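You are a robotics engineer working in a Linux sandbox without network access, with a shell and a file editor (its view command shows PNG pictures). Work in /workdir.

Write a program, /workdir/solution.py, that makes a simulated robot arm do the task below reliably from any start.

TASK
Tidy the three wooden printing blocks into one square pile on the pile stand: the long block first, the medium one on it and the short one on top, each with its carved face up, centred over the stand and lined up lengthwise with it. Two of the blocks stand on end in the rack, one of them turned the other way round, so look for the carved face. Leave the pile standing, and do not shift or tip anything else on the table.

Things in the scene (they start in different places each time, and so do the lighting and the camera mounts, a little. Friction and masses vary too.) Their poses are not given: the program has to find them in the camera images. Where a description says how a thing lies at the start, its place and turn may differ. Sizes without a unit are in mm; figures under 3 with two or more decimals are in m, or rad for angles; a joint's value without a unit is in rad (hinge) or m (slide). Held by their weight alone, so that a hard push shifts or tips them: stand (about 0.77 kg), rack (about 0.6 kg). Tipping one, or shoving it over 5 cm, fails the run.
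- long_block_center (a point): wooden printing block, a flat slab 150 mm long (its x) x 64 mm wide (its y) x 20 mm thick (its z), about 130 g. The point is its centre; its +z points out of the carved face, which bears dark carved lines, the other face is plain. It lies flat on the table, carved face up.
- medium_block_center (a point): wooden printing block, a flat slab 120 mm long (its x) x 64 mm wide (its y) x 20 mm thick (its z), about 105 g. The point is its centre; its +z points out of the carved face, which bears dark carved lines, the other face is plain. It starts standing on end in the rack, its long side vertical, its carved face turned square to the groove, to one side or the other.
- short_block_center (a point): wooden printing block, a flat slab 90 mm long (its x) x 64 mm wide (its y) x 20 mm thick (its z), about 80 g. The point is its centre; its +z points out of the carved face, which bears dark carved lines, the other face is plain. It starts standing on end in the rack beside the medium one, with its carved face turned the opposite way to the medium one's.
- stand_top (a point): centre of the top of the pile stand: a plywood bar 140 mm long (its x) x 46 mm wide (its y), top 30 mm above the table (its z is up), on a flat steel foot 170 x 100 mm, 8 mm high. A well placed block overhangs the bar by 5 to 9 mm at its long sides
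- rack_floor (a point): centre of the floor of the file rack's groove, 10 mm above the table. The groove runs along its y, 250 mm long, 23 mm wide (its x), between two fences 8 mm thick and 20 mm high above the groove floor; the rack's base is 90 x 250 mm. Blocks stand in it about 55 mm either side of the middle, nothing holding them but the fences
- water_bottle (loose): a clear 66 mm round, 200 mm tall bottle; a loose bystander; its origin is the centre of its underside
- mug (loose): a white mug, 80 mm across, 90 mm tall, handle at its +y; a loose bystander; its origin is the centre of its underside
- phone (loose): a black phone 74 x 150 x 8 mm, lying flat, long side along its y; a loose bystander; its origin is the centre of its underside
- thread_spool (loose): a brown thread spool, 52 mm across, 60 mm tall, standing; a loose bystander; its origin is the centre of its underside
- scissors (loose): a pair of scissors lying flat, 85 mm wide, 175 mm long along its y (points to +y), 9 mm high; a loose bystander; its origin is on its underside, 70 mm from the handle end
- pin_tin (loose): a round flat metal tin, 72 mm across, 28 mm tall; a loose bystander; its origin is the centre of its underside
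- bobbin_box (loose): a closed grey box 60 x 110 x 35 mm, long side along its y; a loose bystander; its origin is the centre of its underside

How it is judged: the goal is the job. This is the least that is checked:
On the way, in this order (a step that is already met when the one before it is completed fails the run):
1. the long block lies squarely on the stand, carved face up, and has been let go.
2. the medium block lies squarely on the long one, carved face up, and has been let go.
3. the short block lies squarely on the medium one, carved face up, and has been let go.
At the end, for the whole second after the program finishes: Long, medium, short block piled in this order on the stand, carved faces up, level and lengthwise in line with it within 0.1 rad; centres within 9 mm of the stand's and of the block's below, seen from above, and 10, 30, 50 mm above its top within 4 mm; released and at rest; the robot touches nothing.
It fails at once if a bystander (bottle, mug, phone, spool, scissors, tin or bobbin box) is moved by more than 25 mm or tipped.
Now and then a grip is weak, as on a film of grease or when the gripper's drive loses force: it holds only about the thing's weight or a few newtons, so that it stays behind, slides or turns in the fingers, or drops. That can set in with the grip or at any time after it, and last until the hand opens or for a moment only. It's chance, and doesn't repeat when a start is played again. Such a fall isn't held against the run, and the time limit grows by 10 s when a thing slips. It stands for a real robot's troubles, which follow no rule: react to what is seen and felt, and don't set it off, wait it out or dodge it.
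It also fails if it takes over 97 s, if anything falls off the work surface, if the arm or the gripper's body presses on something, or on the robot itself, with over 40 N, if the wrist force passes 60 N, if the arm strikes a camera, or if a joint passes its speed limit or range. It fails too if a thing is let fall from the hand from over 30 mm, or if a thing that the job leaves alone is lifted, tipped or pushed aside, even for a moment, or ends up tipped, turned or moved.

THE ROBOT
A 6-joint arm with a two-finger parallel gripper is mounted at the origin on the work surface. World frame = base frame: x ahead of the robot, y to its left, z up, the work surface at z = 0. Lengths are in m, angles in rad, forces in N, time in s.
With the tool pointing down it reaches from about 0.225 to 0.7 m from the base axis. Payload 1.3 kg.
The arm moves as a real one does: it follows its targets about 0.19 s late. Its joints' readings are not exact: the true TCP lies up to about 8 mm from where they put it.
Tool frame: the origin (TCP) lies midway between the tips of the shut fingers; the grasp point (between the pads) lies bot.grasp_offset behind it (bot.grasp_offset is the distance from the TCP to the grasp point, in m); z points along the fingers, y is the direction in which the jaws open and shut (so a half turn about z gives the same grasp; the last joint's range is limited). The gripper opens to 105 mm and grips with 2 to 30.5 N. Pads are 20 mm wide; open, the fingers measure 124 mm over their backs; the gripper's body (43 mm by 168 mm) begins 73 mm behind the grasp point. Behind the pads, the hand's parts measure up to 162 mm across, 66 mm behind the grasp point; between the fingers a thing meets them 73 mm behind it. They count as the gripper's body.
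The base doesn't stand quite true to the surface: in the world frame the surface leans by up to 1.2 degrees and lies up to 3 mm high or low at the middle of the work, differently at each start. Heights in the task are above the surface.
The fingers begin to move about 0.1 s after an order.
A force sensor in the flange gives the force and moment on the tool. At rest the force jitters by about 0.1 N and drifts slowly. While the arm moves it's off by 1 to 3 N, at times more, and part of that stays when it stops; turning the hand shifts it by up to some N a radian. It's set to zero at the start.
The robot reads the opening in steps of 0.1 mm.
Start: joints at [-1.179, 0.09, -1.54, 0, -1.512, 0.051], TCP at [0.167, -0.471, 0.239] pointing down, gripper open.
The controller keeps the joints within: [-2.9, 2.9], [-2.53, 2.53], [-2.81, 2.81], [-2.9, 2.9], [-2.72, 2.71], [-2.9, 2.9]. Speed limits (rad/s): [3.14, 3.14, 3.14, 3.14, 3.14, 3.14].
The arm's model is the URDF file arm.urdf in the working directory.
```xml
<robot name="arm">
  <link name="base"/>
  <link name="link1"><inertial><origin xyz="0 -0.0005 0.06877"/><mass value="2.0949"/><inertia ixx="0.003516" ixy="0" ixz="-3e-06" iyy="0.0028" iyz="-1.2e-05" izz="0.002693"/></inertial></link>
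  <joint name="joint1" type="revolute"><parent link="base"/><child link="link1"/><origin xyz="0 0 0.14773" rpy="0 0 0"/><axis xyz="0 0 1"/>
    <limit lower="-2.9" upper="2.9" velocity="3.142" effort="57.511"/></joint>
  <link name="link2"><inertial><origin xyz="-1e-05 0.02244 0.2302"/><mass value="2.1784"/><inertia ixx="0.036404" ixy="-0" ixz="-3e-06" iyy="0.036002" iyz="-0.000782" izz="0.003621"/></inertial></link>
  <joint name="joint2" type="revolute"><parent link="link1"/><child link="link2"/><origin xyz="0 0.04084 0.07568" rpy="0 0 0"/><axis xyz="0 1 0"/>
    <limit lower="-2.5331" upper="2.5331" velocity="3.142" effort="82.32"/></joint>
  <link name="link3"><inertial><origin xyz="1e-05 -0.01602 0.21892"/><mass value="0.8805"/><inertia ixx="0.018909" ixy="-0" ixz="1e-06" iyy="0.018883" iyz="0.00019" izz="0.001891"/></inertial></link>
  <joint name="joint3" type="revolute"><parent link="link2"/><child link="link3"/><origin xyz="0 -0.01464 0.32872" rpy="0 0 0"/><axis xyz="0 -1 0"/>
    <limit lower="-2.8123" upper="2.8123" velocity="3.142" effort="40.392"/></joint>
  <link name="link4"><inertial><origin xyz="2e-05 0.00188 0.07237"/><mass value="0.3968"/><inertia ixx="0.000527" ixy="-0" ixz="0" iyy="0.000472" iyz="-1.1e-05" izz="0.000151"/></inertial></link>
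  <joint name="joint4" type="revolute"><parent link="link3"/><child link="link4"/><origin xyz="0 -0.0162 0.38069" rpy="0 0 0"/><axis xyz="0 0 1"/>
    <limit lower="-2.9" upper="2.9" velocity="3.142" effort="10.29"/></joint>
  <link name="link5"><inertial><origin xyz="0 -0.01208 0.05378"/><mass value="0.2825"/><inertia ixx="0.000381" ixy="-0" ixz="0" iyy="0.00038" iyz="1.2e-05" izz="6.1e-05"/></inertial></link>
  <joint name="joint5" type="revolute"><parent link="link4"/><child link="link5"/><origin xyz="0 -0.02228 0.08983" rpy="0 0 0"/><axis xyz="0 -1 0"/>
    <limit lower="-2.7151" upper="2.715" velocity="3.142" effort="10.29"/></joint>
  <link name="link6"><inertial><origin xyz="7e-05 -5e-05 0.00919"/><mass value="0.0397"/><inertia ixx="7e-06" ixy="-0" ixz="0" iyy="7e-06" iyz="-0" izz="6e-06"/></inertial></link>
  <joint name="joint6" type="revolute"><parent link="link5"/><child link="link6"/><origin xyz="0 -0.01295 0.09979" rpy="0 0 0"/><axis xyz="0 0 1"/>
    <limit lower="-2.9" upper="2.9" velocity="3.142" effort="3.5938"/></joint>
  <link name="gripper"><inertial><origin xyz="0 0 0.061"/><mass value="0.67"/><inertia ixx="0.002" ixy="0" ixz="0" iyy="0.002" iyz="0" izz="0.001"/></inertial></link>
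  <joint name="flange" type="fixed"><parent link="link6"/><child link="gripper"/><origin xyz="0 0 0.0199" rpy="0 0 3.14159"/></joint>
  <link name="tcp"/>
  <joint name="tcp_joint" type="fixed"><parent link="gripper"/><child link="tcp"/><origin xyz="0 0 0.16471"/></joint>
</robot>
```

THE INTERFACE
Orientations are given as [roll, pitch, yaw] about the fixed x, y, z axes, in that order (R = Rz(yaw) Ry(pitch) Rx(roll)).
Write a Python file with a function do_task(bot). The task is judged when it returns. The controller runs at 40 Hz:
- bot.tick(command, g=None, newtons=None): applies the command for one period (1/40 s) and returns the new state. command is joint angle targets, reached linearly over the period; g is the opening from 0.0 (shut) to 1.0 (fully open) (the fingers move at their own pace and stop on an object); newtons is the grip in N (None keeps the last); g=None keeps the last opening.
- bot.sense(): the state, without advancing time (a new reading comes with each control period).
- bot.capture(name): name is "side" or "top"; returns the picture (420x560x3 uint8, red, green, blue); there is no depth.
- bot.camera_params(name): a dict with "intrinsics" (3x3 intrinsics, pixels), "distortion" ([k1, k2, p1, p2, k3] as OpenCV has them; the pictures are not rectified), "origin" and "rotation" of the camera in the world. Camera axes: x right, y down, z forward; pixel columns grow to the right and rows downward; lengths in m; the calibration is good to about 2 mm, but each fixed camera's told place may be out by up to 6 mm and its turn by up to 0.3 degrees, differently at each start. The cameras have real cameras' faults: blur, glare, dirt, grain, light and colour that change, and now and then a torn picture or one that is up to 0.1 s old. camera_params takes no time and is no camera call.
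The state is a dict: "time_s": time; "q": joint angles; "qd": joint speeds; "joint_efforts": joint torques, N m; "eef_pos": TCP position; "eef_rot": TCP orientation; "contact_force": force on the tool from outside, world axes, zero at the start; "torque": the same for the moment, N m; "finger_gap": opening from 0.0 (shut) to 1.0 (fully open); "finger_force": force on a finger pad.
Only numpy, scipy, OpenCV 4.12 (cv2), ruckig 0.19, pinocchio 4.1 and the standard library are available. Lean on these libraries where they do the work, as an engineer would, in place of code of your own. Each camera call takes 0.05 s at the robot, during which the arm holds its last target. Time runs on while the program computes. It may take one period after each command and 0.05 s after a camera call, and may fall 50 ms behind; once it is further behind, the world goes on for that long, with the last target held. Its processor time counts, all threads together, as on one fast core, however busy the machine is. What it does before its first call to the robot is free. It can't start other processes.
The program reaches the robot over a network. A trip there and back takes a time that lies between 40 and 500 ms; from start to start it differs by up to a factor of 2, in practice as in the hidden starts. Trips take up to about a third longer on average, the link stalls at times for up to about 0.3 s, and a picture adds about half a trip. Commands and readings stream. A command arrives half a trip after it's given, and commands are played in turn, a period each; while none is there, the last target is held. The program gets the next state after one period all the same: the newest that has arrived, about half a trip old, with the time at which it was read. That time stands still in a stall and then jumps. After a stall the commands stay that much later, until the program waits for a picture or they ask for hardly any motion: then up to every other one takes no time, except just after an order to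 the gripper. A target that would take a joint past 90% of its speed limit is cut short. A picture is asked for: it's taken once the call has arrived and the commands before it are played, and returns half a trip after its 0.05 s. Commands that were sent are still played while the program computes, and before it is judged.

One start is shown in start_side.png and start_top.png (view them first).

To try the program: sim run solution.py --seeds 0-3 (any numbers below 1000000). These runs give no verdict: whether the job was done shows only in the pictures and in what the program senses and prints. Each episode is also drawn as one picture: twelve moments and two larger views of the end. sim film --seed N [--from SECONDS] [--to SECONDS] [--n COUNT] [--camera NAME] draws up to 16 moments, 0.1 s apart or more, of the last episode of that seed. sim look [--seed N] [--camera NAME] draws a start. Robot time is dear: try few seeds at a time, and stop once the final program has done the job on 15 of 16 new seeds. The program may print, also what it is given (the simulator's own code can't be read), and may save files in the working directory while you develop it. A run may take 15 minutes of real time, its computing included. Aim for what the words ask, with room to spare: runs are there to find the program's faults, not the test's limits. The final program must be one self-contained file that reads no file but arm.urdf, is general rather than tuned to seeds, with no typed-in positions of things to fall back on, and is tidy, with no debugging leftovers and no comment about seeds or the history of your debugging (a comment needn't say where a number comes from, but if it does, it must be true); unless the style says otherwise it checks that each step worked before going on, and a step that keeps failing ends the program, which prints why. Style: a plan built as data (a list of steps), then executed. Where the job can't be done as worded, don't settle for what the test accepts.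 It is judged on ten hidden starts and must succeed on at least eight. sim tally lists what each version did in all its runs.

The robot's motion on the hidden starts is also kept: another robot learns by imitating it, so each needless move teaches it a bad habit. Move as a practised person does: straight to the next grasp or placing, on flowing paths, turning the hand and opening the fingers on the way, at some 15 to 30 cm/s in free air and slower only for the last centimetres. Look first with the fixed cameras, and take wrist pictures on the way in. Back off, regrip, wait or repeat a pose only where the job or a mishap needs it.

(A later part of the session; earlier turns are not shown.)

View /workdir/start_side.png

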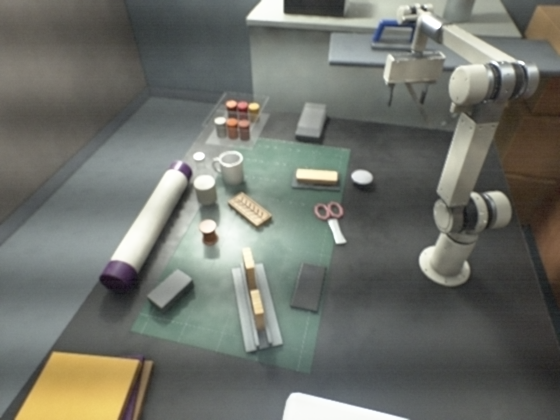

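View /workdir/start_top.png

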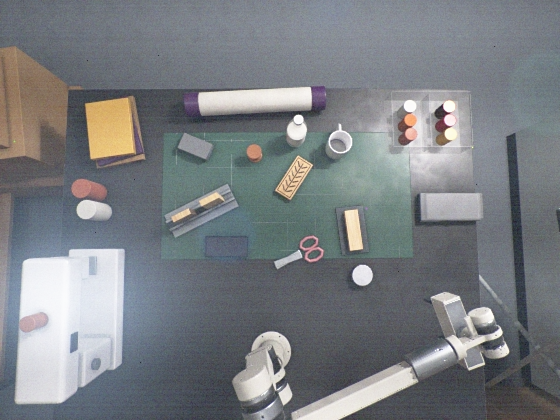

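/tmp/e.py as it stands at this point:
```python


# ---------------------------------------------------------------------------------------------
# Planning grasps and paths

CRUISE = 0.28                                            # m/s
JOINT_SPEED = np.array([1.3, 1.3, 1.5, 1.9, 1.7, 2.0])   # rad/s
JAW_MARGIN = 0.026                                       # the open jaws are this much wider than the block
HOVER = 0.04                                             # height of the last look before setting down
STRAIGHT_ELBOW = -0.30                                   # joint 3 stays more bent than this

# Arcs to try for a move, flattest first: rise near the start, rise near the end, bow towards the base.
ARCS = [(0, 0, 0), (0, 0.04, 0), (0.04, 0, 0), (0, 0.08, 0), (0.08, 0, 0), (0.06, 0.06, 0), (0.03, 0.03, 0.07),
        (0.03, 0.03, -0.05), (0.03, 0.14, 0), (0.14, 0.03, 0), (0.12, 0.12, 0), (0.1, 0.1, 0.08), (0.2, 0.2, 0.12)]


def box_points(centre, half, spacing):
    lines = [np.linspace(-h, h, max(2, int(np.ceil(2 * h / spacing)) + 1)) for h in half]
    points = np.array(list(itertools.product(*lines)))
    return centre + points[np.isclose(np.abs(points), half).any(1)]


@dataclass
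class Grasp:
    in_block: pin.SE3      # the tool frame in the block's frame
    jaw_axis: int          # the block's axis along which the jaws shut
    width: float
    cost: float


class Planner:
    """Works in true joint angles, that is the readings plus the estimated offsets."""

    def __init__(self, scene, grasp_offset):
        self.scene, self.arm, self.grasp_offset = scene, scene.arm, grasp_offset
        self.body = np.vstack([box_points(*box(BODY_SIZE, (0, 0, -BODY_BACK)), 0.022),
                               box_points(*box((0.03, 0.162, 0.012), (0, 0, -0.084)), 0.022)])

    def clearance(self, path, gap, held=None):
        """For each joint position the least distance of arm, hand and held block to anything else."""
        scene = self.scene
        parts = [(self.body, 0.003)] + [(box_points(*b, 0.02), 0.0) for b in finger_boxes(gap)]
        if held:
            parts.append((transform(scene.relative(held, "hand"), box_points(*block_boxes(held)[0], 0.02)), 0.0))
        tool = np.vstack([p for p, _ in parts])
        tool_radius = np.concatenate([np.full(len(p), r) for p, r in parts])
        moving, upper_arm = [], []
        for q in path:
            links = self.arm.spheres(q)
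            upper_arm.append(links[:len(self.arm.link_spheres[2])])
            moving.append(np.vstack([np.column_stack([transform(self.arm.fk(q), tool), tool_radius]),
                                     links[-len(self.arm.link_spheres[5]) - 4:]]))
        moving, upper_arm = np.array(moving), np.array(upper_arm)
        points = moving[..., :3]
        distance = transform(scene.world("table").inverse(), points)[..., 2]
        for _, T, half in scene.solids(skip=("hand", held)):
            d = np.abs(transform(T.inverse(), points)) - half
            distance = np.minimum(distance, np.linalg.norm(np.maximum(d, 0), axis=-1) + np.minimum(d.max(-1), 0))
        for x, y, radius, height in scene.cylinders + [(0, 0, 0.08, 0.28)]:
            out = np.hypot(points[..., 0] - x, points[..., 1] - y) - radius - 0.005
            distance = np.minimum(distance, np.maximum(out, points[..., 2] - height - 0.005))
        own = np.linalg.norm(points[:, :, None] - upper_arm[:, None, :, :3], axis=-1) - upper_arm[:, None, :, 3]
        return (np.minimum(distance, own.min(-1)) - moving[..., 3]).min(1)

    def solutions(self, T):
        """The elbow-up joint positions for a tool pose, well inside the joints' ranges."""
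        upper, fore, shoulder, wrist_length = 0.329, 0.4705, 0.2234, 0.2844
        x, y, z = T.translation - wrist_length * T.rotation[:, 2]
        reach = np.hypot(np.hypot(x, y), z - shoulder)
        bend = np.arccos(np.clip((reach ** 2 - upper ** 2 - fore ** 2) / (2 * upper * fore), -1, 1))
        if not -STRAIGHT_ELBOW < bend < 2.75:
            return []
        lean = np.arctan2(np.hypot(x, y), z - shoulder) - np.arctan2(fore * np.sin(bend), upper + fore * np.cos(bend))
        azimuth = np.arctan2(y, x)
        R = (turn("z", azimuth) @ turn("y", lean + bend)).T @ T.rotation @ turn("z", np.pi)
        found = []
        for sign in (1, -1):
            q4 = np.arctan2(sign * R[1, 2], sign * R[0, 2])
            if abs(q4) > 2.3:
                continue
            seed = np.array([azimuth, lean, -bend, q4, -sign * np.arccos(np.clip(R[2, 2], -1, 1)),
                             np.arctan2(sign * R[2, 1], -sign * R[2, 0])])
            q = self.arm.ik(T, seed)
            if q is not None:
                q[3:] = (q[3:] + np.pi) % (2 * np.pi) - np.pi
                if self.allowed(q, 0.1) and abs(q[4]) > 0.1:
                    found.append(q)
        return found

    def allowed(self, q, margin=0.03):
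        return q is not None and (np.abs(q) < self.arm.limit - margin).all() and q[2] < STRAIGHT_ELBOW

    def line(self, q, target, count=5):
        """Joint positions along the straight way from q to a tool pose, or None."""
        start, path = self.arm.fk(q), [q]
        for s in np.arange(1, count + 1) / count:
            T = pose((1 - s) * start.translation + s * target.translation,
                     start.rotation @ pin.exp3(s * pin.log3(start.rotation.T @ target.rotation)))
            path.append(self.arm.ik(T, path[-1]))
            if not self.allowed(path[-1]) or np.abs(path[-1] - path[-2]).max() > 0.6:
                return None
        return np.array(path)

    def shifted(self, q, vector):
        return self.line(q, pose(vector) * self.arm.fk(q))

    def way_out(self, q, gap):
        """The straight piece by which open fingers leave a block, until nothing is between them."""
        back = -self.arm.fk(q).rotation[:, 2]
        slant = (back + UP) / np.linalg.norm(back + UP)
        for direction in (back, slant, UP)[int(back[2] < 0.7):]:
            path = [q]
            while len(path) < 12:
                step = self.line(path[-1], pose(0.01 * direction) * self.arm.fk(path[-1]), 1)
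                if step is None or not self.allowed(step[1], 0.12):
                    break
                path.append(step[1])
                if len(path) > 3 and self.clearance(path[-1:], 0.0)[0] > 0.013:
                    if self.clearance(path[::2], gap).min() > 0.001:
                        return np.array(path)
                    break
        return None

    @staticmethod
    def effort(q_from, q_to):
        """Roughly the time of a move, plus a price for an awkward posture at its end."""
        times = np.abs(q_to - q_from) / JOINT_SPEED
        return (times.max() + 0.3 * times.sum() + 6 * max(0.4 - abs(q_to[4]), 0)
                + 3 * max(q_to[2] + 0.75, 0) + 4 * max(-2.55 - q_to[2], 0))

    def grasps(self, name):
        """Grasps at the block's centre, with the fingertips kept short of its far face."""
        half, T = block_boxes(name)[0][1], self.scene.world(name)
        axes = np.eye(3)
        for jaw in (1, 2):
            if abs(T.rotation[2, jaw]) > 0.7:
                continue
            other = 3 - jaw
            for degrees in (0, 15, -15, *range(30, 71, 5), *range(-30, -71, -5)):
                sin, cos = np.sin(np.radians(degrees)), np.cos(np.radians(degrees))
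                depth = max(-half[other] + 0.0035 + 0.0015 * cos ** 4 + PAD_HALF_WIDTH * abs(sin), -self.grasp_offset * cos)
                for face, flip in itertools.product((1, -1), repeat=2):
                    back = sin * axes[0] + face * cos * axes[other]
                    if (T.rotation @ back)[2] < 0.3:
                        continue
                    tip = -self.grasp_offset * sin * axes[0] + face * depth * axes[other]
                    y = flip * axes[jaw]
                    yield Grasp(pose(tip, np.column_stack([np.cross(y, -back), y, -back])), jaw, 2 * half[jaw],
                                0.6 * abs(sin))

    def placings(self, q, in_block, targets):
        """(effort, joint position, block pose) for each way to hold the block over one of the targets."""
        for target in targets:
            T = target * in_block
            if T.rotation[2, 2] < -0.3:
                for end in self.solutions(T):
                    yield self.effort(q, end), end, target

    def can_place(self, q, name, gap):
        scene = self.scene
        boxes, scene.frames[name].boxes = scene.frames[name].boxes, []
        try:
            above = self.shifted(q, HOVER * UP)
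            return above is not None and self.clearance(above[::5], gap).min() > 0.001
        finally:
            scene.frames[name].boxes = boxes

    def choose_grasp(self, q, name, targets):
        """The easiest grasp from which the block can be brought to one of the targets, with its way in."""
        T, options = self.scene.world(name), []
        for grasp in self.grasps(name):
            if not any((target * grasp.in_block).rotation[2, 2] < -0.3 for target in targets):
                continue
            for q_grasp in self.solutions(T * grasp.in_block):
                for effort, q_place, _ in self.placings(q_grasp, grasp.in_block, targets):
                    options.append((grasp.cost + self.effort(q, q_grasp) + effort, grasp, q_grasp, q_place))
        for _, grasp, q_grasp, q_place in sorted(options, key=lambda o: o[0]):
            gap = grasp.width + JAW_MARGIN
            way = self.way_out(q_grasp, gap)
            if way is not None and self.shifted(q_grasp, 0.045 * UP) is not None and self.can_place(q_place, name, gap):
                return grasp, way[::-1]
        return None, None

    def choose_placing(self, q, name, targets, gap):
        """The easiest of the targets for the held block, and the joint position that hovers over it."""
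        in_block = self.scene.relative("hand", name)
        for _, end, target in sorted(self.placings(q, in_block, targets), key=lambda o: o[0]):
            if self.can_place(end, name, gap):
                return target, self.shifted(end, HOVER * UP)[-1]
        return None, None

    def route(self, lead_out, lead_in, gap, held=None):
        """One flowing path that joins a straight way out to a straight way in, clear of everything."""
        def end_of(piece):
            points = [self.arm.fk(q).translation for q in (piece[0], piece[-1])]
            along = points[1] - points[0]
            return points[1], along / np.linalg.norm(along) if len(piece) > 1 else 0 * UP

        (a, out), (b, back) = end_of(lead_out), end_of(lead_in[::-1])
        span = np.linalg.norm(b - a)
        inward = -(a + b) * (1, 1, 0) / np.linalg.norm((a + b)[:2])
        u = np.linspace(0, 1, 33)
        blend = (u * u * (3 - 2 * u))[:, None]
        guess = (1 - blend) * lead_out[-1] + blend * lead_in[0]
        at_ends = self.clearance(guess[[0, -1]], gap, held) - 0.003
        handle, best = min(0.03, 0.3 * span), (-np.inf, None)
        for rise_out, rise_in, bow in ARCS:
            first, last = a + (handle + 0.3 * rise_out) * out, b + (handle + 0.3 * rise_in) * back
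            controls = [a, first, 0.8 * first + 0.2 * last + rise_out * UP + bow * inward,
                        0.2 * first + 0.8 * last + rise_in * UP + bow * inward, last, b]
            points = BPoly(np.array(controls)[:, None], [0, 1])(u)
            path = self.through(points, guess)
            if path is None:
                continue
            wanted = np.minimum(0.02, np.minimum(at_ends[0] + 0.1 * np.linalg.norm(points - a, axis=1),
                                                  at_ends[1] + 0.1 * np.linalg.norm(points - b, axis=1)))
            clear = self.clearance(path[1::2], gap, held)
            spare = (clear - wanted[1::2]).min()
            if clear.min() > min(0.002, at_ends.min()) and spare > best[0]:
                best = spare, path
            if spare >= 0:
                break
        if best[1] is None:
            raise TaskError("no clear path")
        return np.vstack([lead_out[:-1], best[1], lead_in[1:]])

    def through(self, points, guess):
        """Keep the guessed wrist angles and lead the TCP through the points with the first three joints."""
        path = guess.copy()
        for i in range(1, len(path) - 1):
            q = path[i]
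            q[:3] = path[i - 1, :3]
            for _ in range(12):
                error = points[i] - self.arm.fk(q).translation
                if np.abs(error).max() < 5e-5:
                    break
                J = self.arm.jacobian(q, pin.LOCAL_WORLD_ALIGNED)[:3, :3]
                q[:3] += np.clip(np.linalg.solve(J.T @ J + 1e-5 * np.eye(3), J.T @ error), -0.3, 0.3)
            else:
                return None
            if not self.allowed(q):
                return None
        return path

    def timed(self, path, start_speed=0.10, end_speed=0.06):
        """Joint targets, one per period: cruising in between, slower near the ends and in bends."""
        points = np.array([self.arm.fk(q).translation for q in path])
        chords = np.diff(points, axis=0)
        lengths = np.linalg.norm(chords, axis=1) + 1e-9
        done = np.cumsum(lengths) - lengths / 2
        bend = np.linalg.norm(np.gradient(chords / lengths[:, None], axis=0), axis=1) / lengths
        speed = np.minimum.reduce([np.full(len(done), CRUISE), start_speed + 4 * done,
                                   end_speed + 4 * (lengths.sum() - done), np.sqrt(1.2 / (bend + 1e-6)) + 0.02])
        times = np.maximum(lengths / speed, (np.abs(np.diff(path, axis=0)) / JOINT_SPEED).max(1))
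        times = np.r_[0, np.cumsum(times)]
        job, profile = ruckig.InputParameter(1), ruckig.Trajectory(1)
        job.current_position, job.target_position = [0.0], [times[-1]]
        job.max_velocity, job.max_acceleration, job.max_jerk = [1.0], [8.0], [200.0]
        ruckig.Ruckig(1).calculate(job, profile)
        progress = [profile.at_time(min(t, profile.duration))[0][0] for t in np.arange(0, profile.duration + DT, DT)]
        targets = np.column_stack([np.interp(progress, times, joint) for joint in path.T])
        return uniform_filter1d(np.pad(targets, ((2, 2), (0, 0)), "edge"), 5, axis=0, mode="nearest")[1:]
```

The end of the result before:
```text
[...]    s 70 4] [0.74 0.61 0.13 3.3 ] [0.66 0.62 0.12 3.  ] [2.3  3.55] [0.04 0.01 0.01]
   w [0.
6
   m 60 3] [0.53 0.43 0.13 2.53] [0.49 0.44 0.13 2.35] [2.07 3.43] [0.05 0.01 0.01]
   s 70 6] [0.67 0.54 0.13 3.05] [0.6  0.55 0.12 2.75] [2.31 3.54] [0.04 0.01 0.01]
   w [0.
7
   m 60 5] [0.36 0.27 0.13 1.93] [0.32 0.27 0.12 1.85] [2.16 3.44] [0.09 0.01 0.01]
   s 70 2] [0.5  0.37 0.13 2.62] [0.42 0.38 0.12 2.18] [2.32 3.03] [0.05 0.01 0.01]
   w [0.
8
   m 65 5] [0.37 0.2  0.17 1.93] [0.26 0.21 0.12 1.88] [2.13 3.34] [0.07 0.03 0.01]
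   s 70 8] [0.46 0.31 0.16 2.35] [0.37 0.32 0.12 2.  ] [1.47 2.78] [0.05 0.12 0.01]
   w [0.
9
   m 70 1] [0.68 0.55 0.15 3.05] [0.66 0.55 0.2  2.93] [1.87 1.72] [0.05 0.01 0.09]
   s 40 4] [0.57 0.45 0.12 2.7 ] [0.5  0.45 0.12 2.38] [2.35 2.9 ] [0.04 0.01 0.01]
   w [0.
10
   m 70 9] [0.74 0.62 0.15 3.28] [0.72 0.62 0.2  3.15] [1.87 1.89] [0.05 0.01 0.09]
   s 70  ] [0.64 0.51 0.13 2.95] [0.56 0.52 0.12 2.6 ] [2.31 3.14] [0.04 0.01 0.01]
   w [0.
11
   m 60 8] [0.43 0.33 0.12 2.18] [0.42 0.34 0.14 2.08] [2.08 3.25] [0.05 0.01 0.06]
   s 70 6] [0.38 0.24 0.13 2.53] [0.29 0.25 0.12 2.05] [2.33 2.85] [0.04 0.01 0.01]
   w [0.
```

```bash
cd /workdir; export OMP_NUM_THREADS=1; cp src/e_plan.py /tmp/e.py; sed -i 's/^            spare = (clear - wanted\[1::2\]).min()/&; print("      ",rise_out,rise_in,bow,(clear*1e3).round(),(at_ends*1e3).round(),path[[0,16,-1]].ravel() if rise_out+rise_in+bow==0 else "")/' src/e_plan.py; python3 t_plan.py 2>&1 | awk '/^7/,/^8/' | tail -22; cp /tmp/e.py src/e_plan.py
```

```text
   l 0 [-0.62  0.6  -1.42 -0.01 -1.13  0.29] [-0.12  0.25 -1.72 -0.   -1.18  0.14] [0.42 0.4  0.24 2.05] [0.35 0.3  0.08 1.85] [4.13 3.87] [0.04 0.01 0.01]
       0 0 0 [23. 29. 36. 43. 51. 58. 69. 51. 23.  4.  8. 14. 20. 21. 23. 21.] [17. 16.] [-0.12  0.26 -1.73 -0.   -1.16  0.14  0.15  0.47 -1.33 -0.01 -1.51  0.04  0.37  0.88 -0.76 -0.03 -1.85 -0.09]
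       0 0.04 0 [23. 29. 37. 47. 57. 68. 79. 51. 27. 24. 29. 32. 35. 33. 29. 22.] [17. 16.] 
       0 0 0 [29. 35. 38. 40. 40. 43. 47. 52. 62. 56. 36. 33. 35. 37. 39. 40.] [22. 37.] [ 0.36  0.78 -0.97 -0.03 -1.74 -0.09  0.04 -0.05 -2.01  0.25 -0.72 -0.33  0.   -0.19 -2.54  0.56  0.48 -0.42]
   m 70 [ 0.36  0.82 -1.02 -0.03 -1.66 -0.09] [ 0.   -0.19 -2.54  0.56  0.48 -0.42] [0.44 0.27 0.16 2.23] [0.33 0.28 0.12 2.05] [1.87 3.2 ] [0.04 0.02 0.01]
       0 0 0 [23. 20. 14.  9.  4.  1.  2. 10. 22. 38. 59. 59. 48. 38. 30. 25.] [18. 19.] [ 0.03 -0.26 -2.61  0.59  0.49 -0.44  0.23 -0.52 -2.59  0.2  -0.09 -0.11  0.59 -0.08 -2.15 -0.16 -0.47  0.25]
       0 0.04 0 [23. 20. 14.  7.  1.  5.  8. 16. 29. 42. 53. 70. 60. 47. 35. 26.] [18. 19.] 
       0.04 0 0 [25. 17.  9.  1.  7. 11. 12. 16. 28. 39. 54. 62. 50. 39. 30. 25.] [18. 19.] 
       0 0.08 0 [23. 20. 13.  5.  4. 10. 14. 21. 34. 50. 62. 71. 73. 57. 40. 27.] [18. 19.] 
       0.08 0 0 [26. 14.  2. 10. 16. 15. 14. 19. 34. 45. 53. 67. 53. 40. 31. 25.] [18. 19.] 
       0.06 0.06 0 [25. 15.  4.  8. 16. 13. 12. 16. 31. 47. 65. 71. 70. 54. 38. 27.] [18. 19.] 
       0.03 0.03 0.07 [24. 15.  2. 13. 13. 17. 21. 23. 21. 18. 40. 56. 72. 56. 39. 26.] [18. 19.] 
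       0.03 0.03 -0.05 [24. 20. 14. 10.  9. 12. 19. 30. 43. 59. 66. 57. 48. 39. 31. 25.] [18. 19.] 
       0.03 0.14 0 [24. 17.  7.  6. 15. 12. 17. 25. 40. 57. 71. 78. 88. 73. 50. 29.] [18. 19.] 
       0.14 0.03 0 [23.  8. 11. 12. 19. 21. 22. 25. 40. 50. 67. 71. 66. 49. 35. 26.] [18. 19.] 
       0.12 0.12 0 [24. 10.  9. 12. 21. 26. 31. 40. 57. 69. 76. 80. 88. 71. 47. 29.] [18. 19.] 
       0.1 0.1 0.08 [24.  8. 14. 18. 30. 41. 46. 48. 46. 46. 57. 67. 79. 75. 49. 29.] [18. 19.] 
       0.2 0.2 0.12 [19.  8. 23. 44. 51. 59. 61. 61. 70. 84. 95. 99. 93. 93. 67. 33.] [18. 19.] 
       0 0 0 [29. 37. 42. 45. 47. 54. 66. 82. 86. 60. 35. 30. 33. 36. 32. 31.] [22. 27.] [ 0.58  0.04 -2.05 -0.15 -0.46  0.24  0.25  0.33 -1.52 -0.01 -1.44  0.21 -0.16  1.02 -0.79  0.11 -2.3   0.13]
   s 55 [ 0.57  0.12 -2.08 -0.2  -0.35  0.29] [-0.16  1.02 -0.79  0.11 -2.3   0.13] [0.57 0.37 0.22 2.7 ] [0.42 0.37 0.12 2.1 ] [0.12 2.97] [0.06 0.11 0.01]
   w [0.12 0.12 0.2  0.98]
8
```

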